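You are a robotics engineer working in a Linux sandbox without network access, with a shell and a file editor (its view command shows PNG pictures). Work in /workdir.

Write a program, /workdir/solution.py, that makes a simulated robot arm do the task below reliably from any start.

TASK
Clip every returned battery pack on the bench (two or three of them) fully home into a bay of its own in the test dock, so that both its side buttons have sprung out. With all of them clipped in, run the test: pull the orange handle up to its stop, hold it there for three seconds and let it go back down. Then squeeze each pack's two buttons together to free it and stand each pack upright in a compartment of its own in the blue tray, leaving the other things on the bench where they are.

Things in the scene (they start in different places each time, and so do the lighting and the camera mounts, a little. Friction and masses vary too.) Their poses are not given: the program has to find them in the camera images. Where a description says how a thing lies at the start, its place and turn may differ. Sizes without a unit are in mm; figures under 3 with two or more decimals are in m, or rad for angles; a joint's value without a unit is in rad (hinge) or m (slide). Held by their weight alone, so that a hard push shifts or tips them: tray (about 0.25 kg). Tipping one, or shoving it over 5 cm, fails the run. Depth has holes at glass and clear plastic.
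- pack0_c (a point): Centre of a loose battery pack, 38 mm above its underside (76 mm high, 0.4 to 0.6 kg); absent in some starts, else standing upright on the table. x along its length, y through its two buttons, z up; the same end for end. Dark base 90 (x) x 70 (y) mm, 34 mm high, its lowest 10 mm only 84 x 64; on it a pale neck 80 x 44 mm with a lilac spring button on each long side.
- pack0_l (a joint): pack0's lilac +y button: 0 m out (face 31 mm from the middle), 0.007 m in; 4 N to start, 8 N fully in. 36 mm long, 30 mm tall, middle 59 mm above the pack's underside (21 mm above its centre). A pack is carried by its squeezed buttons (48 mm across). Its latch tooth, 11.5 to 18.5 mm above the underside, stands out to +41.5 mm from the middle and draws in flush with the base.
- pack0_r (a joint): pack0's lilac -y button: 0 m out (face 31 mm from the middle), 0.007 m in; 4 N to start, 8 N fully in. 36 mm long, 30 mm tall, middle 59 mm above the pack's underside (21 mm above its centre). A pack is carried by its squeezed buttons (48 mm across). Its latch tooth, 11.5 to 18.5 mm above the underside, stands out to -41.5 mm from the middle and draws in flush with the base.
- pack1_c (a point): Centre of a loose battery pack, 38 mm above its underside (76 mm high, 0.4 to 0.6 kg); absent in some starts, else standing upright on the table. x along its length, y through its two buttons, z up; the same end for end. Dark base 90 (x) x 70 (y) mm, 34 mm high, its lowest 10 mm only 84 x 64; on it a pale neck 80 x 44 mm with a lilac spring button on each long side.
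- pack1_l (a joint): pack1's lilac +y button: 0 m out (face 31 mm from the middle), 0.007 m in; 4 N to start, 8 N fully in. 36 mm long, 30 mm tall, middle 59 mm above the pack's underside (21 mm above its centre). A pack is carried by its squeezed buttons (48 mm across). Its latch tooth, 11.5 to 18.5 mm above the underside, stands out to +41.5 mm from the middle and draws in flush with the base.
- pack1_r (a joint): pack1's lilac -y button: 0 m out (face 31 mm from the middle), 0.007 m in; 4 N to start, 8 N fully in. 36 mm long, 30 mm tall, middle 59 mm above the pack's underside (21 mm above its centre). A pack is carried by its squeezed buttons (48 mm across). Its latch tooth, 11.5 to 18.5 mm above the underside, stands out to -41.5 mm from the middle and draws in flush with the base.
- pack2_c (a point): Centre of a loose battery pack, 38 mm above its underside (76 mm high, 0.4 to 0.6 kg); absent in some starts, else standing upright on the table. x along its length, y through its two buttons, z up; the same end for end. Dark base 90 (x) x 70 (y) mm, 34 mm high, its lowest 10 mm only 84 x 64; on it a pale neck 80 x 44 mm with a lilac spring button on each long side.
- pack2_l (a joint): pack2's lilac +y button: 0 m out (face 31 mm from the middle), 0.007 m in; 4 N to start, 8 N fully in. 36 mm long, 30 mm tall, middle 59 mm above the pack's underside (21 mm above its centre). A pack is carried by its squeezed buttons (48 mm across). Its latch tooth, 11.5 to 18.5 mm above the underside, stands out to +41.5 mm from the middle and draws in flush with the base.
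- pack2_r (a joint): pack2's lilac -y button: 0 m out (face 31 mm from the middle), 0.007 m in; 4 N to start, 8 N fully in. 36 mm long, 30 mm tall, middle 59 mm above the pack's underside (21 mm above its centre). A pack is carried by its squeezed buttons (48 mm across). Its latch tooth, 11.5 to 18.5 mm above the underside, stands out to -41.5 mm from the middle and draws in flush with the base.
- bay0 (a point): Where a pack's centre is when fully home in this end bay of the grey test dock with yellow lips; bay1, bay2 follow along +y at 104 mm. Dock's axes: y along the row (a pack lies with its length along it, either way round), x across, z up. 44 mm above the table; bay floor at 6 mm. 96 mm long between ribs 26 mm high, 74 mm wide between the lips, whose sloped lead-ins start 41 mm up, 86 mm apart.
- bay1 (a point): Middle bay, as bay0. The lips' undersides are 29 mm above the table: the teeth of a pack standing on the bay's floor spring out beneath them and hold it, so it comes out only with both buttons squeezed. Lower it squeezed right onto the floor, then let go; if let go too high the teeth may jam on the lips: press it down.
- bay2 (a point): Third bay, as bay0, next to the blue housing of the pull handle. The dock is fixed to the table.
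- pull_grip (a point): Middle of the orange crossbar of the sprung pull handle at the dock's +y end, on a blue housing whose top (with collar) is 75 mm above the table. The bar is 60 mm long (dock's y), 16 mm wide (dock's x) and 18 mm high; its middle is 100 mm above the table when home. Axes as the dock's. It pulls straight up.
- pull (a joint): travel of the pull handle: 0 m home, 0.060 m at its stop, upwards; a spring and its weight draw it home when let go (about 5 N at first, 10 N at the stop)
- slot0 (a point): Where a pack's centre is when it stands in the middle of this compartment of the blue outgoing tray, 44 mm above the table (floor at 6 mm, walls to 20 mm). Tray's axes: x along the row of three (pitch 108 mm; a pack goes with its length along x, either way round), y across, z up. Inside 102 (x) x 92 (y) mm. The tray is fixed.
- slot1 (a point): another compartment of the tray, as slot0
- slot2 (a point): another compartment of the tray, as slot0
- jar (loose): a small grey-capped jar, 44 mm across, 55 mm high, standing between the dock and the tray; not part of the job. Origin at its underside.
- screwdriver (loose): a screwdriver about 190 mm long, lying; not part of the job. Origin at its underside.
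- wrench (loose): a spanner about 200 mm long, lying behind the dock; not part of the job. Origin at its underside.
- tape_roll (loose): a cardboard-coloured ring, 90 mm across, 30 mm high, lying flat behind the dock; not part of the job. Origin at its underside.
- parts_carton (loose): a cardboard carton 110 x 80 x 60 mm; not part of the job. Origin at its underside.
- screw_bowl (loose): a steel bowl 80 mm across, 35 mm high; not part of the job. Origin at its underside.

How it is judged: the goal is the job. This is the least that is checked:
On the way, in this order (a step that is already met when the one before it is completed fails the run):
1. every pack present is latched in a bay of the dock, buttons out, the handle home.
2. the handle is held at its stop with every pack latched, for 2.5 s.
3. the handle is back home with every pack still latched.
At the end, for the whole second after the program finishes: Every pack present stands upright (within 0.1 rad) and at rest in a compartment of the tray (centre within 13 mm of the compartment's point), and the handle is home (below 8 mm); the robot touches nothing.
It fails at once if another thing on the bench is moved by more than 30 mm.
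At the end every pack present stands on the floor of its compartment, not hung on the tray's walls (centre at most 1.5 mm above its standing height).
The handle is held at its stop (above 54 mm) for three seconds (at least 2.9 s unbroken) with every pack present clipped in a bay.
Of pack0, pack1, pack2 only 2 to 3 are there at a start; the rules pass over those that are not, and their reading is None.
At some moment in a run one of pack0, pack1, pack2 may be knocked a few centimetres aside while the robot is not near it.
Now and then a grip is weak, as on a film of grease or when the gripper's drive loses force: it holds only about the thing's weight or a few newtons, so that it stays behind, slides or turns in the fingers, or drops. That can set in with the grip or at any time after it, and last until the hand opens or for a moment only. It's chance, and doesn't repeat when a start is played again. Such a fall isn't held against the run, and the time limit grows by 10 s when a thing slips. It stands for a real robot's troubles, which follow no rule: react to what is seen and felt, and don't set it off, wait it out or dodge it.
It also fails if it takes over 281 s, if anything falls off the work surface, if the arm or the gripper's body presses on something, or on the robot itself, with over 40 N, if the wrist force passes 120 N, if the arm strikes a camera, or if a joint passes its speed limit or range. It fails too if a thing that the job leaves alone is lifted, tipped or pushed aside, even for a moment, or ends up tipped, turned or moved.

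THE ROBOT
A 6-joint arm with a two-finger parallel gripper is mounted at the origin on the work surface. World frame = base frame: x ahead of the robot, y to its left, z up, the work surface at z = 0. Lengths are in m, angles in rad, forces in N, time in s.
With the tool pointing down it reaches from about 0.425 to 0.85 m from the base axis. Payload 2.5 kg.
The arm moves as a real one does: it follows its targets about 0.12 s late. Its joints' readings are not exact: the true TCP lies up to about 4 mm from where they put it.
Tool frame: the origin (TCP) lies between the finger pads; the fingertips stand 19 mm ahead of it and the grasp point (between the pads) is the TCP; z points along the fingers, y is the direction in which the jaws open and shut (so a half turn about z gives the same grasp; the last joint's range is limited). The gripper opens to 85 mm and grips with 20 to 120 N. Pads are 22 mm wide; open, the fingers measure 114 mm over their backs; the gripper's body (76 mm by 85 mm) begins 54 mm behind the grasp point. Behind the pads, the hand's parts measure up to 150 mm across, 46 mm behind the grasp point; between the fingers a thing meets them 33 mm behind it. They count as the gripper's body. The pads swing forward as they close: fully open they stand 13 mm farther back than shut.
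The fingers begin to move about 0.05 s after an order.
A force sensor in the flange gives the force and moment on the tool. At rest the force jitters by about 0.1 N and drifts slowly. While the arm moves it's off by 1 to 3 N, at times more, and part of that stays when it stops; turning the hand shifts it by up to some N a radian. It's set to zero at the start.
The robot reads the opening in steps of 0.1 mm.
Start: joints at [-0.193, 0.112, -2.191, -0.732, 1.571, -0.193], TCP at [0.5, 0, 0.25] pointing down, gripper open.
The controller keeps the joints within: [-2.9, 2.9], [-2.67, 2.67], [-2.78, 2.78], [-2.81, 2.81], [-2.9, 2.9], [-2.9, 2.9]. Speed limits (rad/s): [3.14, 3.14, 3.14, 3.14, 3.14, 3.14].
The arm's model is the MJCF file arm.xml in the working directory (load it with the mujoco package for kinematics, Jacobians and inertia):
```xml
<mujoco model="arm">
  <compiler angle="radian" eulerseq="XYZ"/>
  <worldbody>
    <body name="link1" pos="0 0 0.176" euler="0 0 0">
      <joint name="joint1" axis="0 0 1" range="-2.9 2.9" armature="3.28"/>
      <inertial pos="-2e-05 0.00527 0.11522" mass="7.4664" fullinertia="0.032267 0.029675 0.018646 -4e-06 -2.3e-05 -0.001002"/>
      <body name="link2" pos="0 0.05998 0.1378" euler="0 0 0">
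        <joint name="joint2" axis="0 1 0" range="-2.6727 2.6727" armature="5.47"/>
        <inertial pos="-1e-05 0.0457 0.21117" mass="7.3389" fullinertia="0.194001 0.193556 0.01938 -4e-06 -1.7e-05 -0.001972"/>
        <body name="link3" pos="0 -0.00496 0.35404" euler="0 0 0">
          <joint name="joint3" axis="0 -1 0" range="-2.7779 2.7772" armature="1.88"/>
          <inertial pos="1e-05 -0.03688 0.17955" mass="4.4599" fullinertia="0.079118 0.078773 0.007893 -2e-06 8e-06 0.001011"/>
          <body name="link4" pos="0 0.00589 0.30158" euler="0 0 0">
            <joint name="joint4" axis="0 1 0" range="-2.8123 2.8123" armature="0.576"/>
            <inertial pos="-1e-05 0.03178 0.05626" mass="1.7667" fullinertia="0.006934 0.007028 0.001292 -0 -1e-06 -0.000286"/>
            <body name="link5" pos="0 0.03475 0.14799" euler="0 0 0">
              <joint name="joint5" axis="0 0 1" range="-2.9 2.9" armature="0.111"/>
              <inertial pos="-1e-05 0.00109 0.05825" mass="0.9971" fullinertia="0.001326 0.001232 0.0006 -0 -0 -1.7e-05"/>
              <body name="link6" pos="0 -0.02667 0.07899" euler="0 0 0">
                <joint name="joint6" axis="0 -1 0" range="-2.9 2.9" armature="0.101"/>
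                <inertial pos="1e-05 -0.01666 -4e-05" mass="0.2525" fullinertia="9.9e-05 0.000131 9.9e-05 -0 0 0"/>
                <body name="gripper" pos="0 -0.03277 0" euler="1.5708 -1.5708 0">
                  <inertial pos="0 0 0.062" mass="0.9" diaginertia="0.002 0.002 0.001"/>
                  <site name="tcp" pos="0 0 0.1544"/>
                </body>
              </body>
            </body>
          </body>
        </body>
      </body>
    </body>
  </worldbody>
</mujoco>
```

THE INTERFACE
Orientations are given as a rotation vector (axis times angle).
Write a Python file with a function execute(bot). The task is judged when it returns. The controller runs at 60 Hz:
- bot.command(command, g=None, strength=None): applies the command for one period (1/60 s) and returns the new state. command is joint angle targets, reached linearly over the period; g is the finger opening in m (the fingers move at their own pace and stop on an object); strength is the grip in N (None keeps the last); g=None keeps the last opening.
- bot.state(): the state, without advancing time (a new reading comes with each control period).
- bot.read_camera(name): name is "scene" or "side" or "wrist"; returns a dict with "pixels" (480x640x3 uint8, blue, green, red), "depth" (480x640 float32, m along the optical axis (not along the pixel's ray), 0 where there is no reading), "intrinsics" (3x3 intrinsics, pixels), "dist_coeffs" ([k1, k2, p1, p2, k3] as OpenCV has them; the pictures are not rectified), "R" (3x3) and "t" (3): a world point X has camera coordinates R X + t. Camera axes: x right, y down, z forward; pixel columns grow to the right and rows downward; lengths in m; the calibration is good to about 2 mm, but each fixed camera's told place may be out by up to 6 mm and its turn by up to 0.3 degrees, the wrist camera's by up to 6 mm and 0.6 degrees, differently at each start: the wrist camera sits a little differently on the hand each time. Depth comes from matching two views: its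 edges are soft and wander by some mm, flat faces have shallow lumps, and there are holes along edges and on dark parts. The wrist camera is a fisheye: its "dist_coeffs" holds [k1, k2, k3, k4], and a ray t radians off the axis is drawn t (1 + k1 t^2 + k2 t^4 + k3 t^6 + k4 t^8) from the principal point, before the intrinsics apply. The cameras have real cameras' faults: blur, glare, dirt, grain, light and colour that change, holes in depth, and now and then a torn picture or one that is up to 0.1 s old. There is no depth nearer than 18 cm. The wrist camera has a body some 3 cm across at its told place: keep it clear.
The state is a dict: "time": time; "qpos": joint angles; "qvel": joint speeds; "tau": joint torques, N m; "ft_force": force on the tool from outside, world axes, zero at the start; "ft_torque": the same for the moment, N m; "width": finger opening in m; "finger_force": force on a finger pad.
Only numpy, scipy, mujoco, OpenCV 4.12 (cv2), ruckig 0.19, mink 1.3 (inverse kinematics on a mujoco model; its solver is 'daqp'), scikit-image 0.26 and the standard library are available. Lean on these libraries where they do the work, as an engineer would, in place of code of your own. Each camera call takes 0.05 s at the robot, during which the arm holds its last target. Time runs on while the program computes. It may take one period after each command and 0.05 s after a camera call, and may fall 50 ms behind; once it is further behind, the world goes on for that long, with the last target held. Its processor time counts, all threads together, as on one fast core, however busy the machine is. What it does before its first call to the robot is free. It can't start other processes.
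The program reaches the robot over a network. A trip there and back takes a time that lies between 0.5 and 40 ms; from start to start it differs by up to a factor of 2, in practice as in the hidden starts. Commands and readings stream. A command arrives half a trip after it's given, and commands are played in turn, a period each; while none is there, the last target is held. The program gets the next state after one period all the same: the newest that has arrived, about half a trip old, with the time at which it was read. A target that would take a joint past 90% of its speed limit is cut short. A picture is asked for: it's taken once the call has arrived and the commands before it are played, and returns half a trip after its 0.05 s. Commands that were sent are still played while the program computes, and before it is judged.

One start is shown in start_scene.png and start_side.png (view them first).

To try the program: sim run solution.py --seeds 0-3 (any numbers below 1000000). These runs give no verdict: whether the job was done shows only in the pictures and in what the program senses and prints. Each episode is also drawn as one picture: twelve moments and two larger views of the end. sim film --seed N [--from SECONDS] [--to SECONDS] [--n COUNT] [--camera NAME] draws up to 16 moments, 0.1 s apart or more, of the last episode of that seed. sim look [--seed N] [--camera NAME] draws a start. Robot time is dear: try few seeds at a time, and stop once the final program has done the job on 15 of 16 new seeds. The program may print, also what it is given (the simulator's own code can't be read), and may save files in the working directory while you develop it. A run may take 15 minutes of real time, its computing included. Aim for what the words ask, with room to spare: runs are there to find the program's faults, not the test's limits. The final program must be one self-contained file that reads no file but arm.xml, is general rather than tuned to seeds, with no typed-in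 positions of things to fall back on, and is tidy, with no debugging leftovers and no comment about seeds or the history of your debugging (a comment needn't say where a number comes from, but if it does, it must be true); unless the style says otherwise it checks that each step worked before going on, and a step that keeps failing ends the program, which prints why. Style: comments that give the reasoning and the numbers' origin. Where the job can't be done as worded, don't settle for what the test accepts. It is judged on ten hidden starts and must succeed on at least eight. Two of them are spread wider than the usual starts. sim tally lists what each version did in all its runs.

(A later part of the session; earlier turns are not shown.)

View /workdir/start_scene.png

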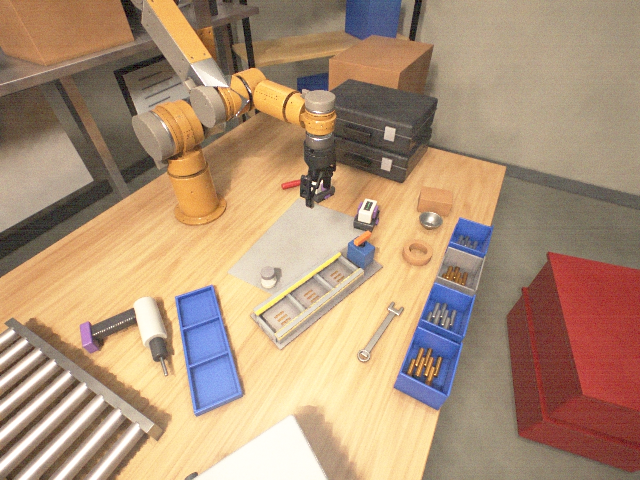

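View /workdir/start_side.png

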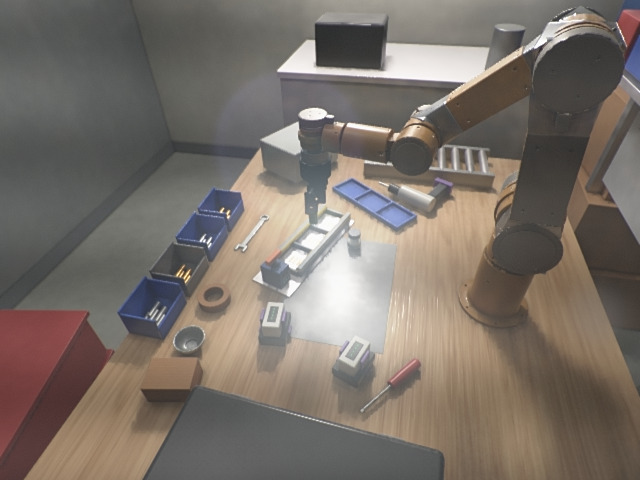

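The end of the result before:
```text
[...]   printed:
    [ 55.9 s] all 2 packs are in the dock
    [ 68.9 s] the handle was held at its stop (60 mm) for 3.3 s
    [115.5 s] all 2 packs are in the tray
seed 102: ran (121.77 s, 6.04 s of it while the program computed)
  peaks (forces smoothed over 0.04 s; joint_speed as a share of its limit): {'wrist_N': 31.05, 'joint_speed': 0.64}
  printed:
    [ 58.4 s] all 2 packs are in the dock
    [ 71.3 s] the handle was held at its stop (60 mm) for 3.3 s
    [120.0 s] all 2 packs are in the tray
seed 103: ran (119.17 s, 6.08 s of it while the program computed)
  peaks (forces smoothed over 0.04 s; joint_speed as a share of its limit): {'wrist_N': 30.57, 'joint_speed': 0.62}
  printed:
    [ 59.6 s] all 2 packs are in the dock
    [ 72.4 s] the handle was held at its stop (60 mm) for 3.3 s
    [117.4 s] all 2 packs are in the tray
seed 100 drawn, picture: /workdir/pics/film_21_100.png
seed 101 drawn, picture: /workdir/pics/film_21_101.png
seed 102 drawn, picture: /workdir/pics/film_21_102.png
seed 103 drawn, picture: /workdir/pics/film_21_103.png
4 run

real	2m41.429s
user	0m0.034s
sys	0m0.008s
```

```bash
cd /workdir; cat > dev/mont.sh <<'E'
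rm -f /tmp/m.txt
for s in "$@"; do a=$(sim look --seed $s --camera side | awk '{print $2}'); echo "$s $a $(ls -t pics/film_*_$s.png | head -1)" >> /tmp/m.txt; done
python - <<'P'
import cv2,numpy as np
c=[]
for l in open('/tmp/m.txt'):
    s,a,b=l.split(); A=cv2.resize(cv2.imread(a),(600,450),interpolation=cv2.INTER_AREA); B=cv2.imread(b)[675:1125,600:1200]
    im=cv2.resize(np.hstack([A[120:430,100:480],B[120:430,100:480]]),None,fx=1.3,fy=1.3,interpolation=cv2.INTER_CUBIC); cv2.putText(im,s,(5,25),0,.9,(0,255,255),2); c.append(im)
c+=[c[0]*0]*(len(c)%2)
cv2.imwrite('dev/a.png',np.vstack([np.hstack(c[i:i+2]) for i in range(0,len(c),2)]))
P
E
sim run solution.py --seeds 104-107 | grep -v drawn; bash dev/mont.sh 100 101 102 103 104 105 106 107
```

View /workdir/dev/a.png

```text
seed 104: ran (119.16 s, 5.83 s of it while the program computed)
  peaks (forces smoothed over 0.04 s; joint_speed as a share of its limit): {'wrist_N': 31.63, 'joint_speed': 0.63}
  printed:
    [ 57.0 s] all 2 packs are in the dock
    [ 70.2 s] the handle was held at its stop (60 mm) for 3.3 s
    [117.4 s] all 2 packs are in the tray
seed 105: ran (119.95 s, 5.78 s of it while the program computed)
  peaks (forces smoothed over 0.04 s; joint_speed as a share of its limit): {'wrist_N': 31.35, 'joint_speed': 0.62}
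  printed:
    [ 57.1 s] all 2 packs are in the dock
    [ 69.9 s] the handle was held at its stop (60 mm) for 3.3 s
    [118.1 s] all 2 packs are in the tray
seed 106: ran (119.27 s, 5.68 s of it while the program computed)
  peaks (forces smoothed over 0.04 s; joint_speed as a share of its limit): {'wrist_N': 33.13, 'joint_speed': 0.64}
  printed:
    [ 56.0 s] all 2 packs are in the dock
    [ 68.9 s] the handle was held at its stop (60 mm) for 3.3 s
    [117.5 s] all 2 packs are in the tray
seed 107: ran (161.59 s, 7.72 s of it while the program computed)
  peaks (forces smoothed over 0.04 s; joint_speed as a share of its limit): {'wrist_N': 31.77, 'joint_speed': 0.62}
  printed:
    [ 81.9 s] all 3 packs are in the dock
    [ 94.8 s] the handle was held at its stop (60 mm) for 3.3 s
    [159.7 s] all 3 packs are in the tray
4 run
```

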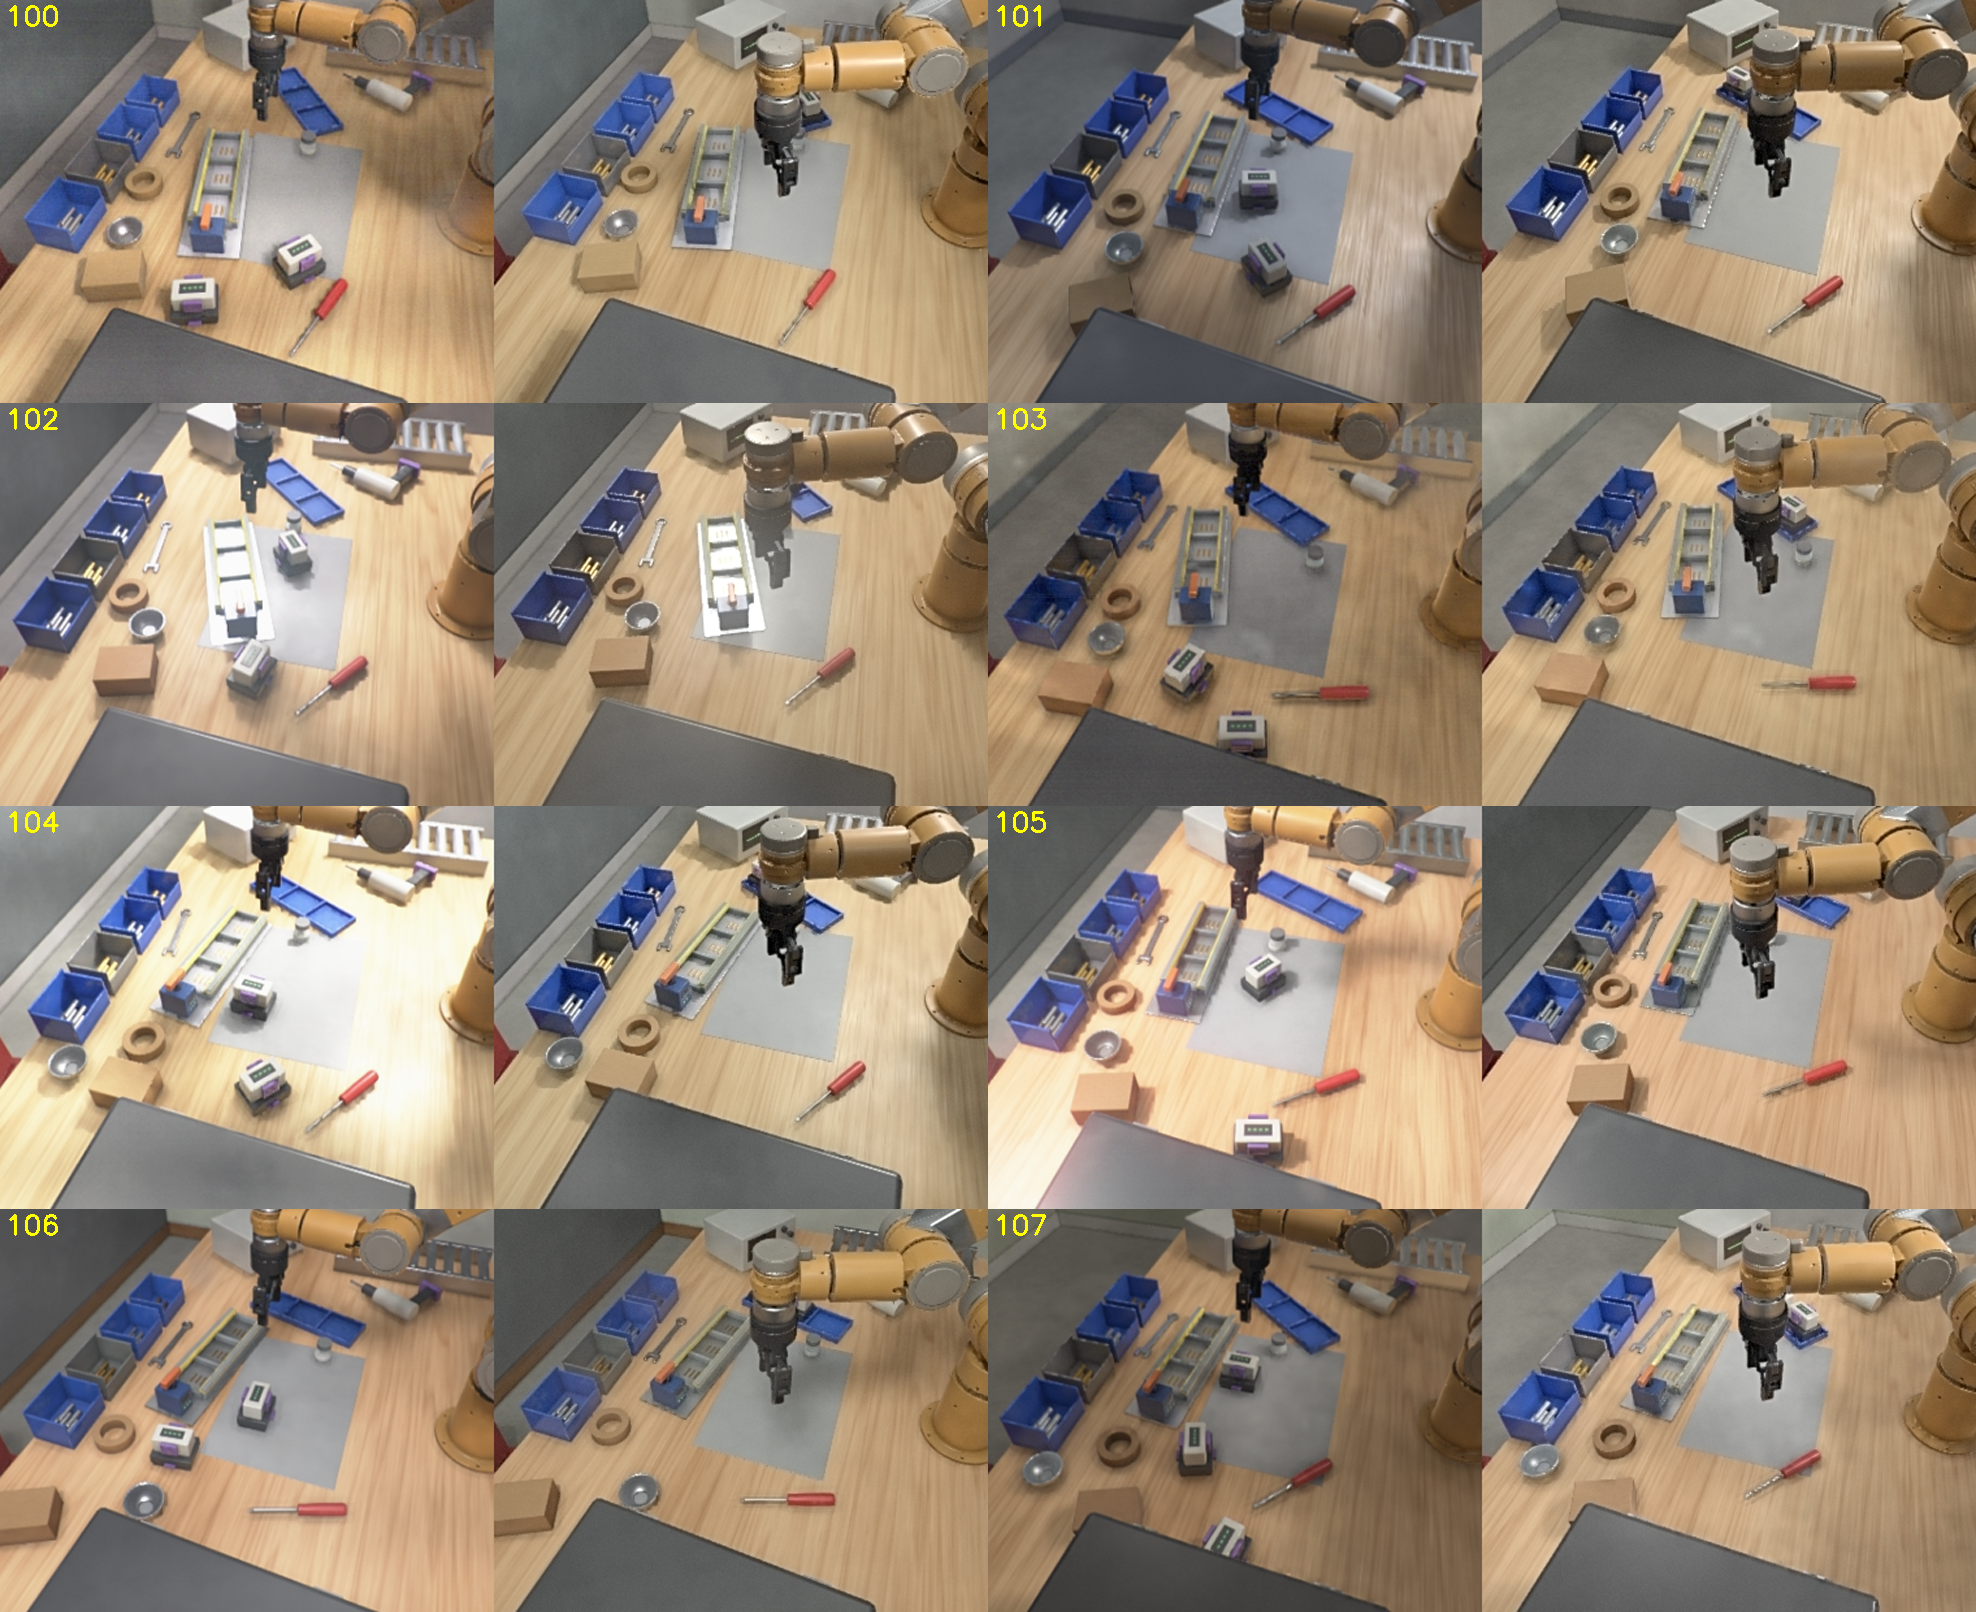

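```bash
cd /workdir; sim run solution.py --seeds 108-111 | grep -v drawn; sim run solution.py --seeds 112-115 | grep -v drawn; sim film --seed 100 --n 2 --camera scene; python -c "
import cv2,glob,os;f=max(glob.glob('pics/*'),key=os.path.getmtime);print(f,cv2.imread(f).shape)"
```

```text
seed 108: ran (118.27 s, 5.56 s of it while the program computed)
  peaks (forces smoothed over 0.04 s; joint_speed as a share of its limit): {'wrist_N': 31.35, 'joint_speed': 0.68}
  printed:
    [ 54.4 s] all 2 packs are in the dock
    [ 67.9 s] the handle was held at its stop (60 mm) for 3.3 s
    [116.5 s] all 2 packs are in the tray
seed 109: ran (157.49 s, 7.47 s of it while the program computed)
  peaks (forces smoothed over 0.04 s; joint_speed as a share of its limit): {'wrist_N': 32.07, 'joint_speed': 0.64}
  printed:
    [ 73.9 s] all 3 packs are in the dock
    [ 86.7 s] the handle was held at its stop (60 mm) for 3.3 s
    [156.0 s] all 3 packs are in the tray
seed 110: ran (119.61 s, 5.87 s of it while the program computed)
  peaks (forces smoothed over 0.04 s; joint_speed as a share of its limit): {'wrist_N': 31.5, 'joint_speed': 0.59}
  printed:
    [ 56.8 s] all 2 packs are in the dock
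    [ 69.7 s] the handle was held at its stop (60 mm) for 3.3 s
    [117.8 s] all 2 packs are in the tray
seed 111: ran (119.34 s, 5.77 s of it while the program computed)
  peaks (forces smoothed over 0.04 s; joint_speed as a share of its limit): {'wrist_N': 32.09, 'joint_speed': 0.6}
  printed:
    [ 56.4 s] all 2 packs are in the dock
    [ 69.2 s] the handle was held at its stop (60 mm) for 3.3 s
    [117.6 s] all 2 packs are in the tray
4 run
seed 112: ran (118.23 s, 5.67 s of it while the program computed)
  peaks (forces smoothed over 0.04 s; joint_speed as a share of its limit): {'wrist_N': 30.52, 'joint_speed': 0.64}
  printed:
    [ 56.1 s] all 2 packs are in the dock
    [ 69.2 s] the handle was held at its stop (60 mm) for 3.3 s
    [116.5 s] all 2 packs are in the tray
seed 113: ran (155.01 s, 7.13 s of it while the program computed)
  peaks (forces smoothed over 0.04 s; joint_speed as a share of its limit): {'wrist_N': 31.77, 'joint_speed': 0.61}
  printed:
    [ 75.4 s] all 3 packs are in the dock
    [ 88.4 s] the handle was held at its stop (60 mm) for 3.3 s
    [153.1 s] all 3 packs are in the tray
seed 114: ran (121.44 s, 5.96 s of it while the program computed)
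  peaks (forces smoothed over 0.04 s; joint_speed as a share of its limit): {'wrist_N': 30.62, 'joint_speed': 0.63}
  printed:
    [ 58.8 s] all 2 packs are in the dock
    [ 71.7 s] the handle was held at its stop (60 mm) for 3.3 s
    [119.6 s] all 2 packs are in the tray
seed 115: ran (155.16 s, 8.89 s of it while the program computed)
  peaks (forces smoothed over 0.04 s; joint_speed as a share of its limit): {'wrist_N': 30.63, 'joint_speed': 0.63}
  printed:
    [ 60.4 s] all 2 packs are in the dock
    [ 73.7 s] the handle was held at its stop (60 mm) for 3.3 s
    [111.1 s] filling the tray: the pack slid in the fingers
    [153.6 s] all 2 packs are in the tray
4 run
picture: /workdir/pics/part_0_100.png
pics/part_0_100.png (450, 1200, 3)
```

```bash
cd /workdir; rm -f /tmp/m.txt; for s in $(seq 100 115); do echo "$s $(sim film --seed $s --n 2 --camera scene | awk '{print $2}')" >> /tmp/m.txt; done; python - <<'P'
import cv2,numpy as np
c=[]
for l in open('/tmp/m.txt'):
    s,a=l.split(); I=cv2.imread(a); im=cv2.resize(np.hstack([I[140:410,130:450],I[140:410,730:1050]]),None,fx=1.5,fy=1.5,interpolation=cv2.INTER_CUBIC); cv2.putText(im,s,(5,25),0,.9,(0,255,255),2); c.append(im)
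for k,n in ((0,'a'),(8,'b')): cv2.imwrite('dev/%s.png'%n,np.vstack([np.hstack(c[i:i+2]) for i in range(k,k+8,2)]))
P
sim tally
```

View /workdir/dev/a.png

View /workdir/dev/b.png

```text
version 1, dev/cap.py: 4 runs, on seeds 0-3; peak wrist force 1 N, highest fall 0 mm, largest shift of a thing to be left alone 0 mm
version 2, dev/rec.py: 1 runs, on seeds 2; peak wrist force 25 N, highest fall 0 mm, largest shift of a thing to be left alone 0 mm
version 3, dev/rec.py: 1 runs, on seeds 2; peak wrist force 61 N, highest fall 0 mm, largest shift of a thing to be left alone 0 mm
version 4, dev/rec.py: 4 runs, on seeds 0-1,3-4; peak wrist force 33 N, highest fall 0 mm, largest shift of a thing to be left alone 0 mm
version 5, dev/drop.py: 4 runs, on seeds 5-8; peak wrist force 32 N, highest fall 45 mm, largest shift of a thing to be left alone 0 mm
version 6, dev/fault.py: 2 runs, on seeds 6,9; peak wrist force 53 N, highest fall 0 mm, largest shift of a thing to be left alone 0 mm
version 7, dev/fault.py: 1 runs, on seeds 6; peak wrist force 56 N, highest fall 0 mm, largest shift of a thing to be left alone 0 mm
version 8, solution.py as it stands: 16 runs, on seeds 100-115; peak wrist force 33 N, highest fall 0 mm, largest shift of a thing to be left alone 0 mm
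```

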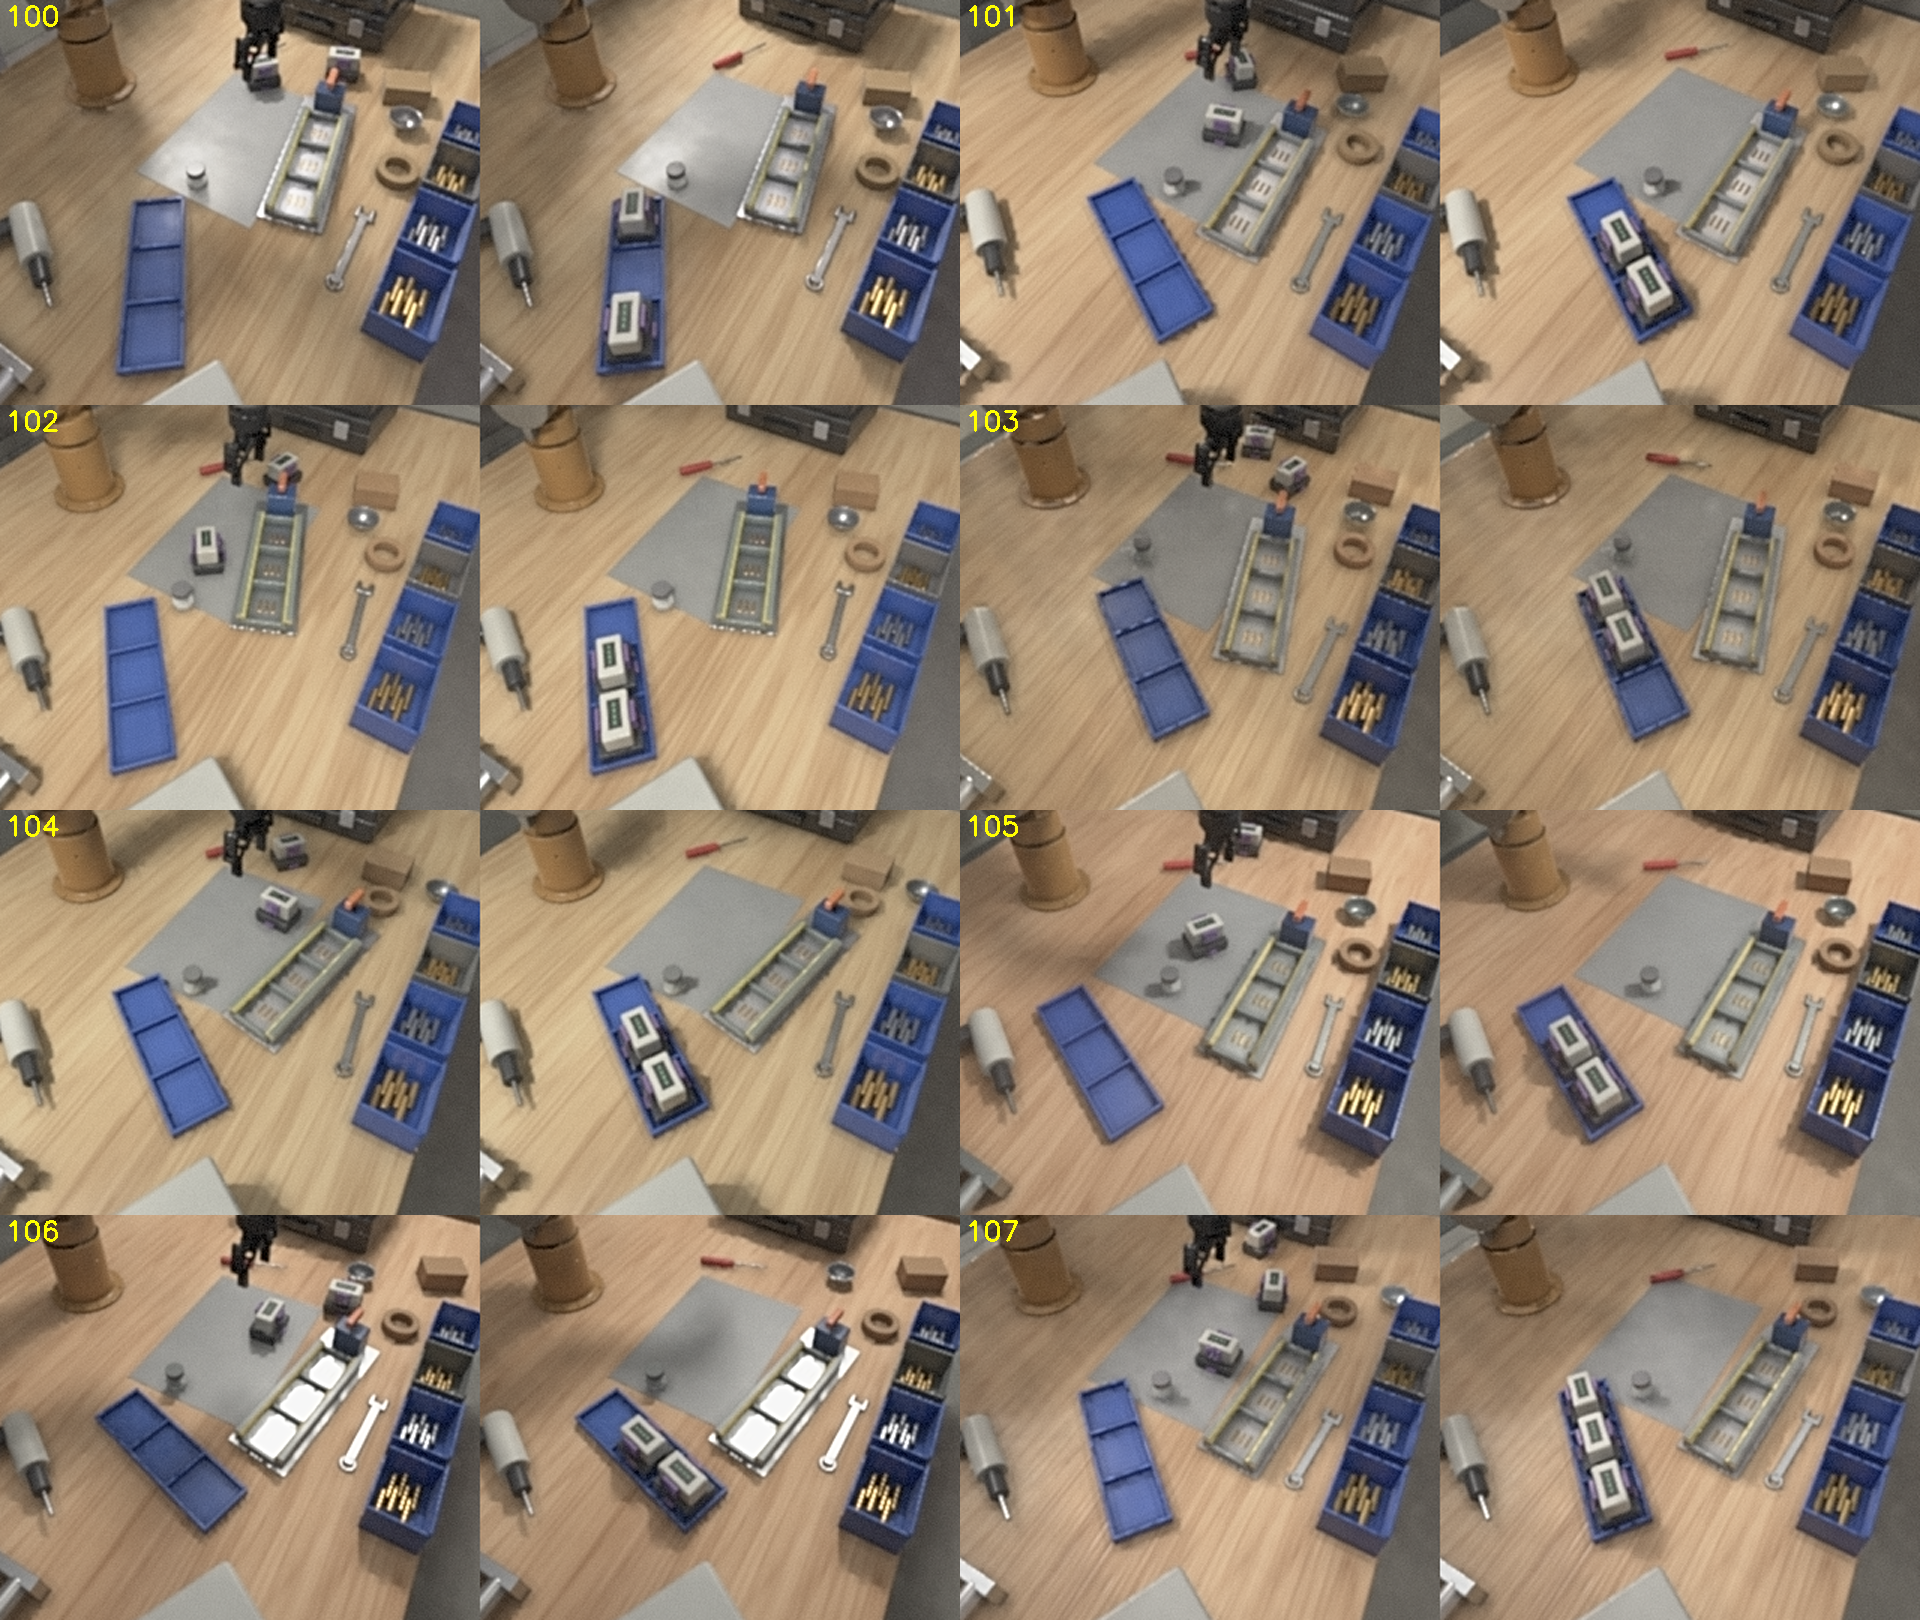

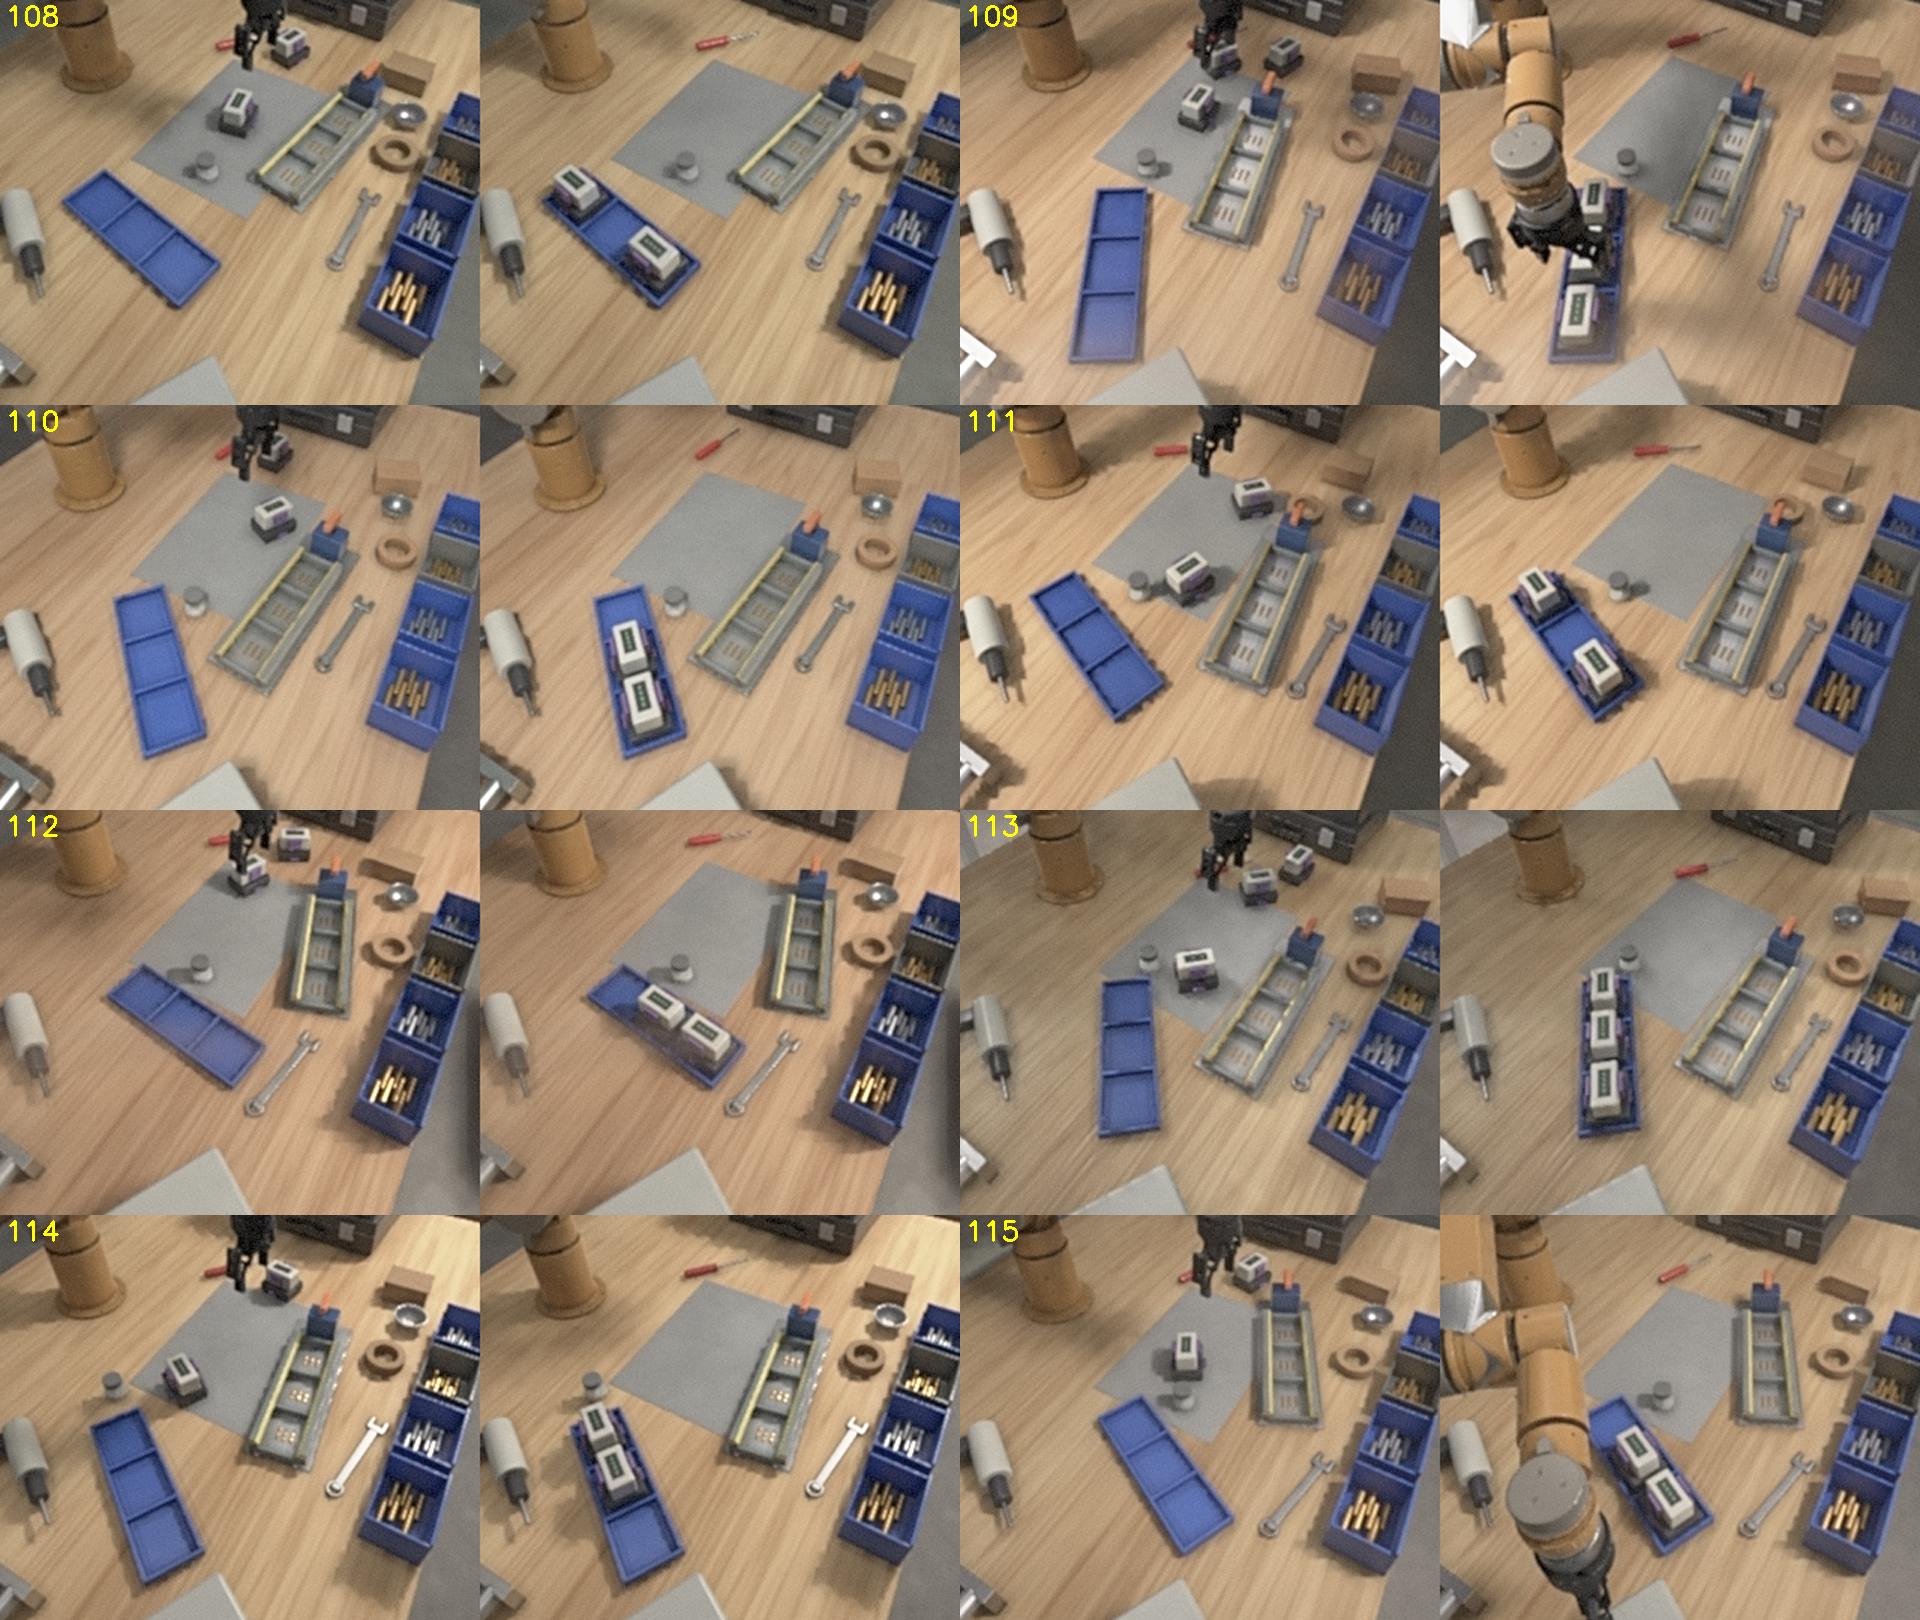

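```bash
cd /workdir; rm -rf data dev __pycache__; grep -n -i -E "dbg|seed|todo|open\(" solution.py; wc -l solution.py; sim tally solution.py
```

```text
1084 solution.py
version 1, dev/cap.py: 4 runs, on seeds 0-3; peak wrist force 1 N, highest fall 0 mm, largest shift of a thing to be left alone 0 mm
version 2, dev/rec.py: 1 runs, on seeds 2; peak wrist force 25 N, highest fall 0 mm, largest shift of a thing to be left alone 0 mm
version 3, dev/rec.py: 1 runs, on seeds 2; peak wrist force 61 N, highest fall 0 mm, largest shift of a thing to be left alone 0 mm
version 4, dev/rec.py: 4 runs, on seeds 0-1,3-4; peak wrist force 33 N, highest fall 0 mm, largest shift of a thing to be left alone 0 mm
version 5, dev/drop.py: 4 runs, on seeds 5-8; peak wrist force 32 N, highest fall 45 mm, largest shift of a thing to be left alone 0 mm
version 6, dev/fault.py: 2 runs, on seeds 6,9; peak wrist force 53 N, highest fall 0 mm, largest shift of a thing to be left alone 0 mm
version 7, dev/fault.py: 1 runs, on seeds 6; peak wrist force 56 N, highest fall 0 mm, largest shift of a thing to be left alone 0 mm
version 8, solution.py as it stands: 16 runs, on seeds 100-115; peak wrist force 33 N, highest fall 0 mm, largest shift of a thing to be left alone 0 mm
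```

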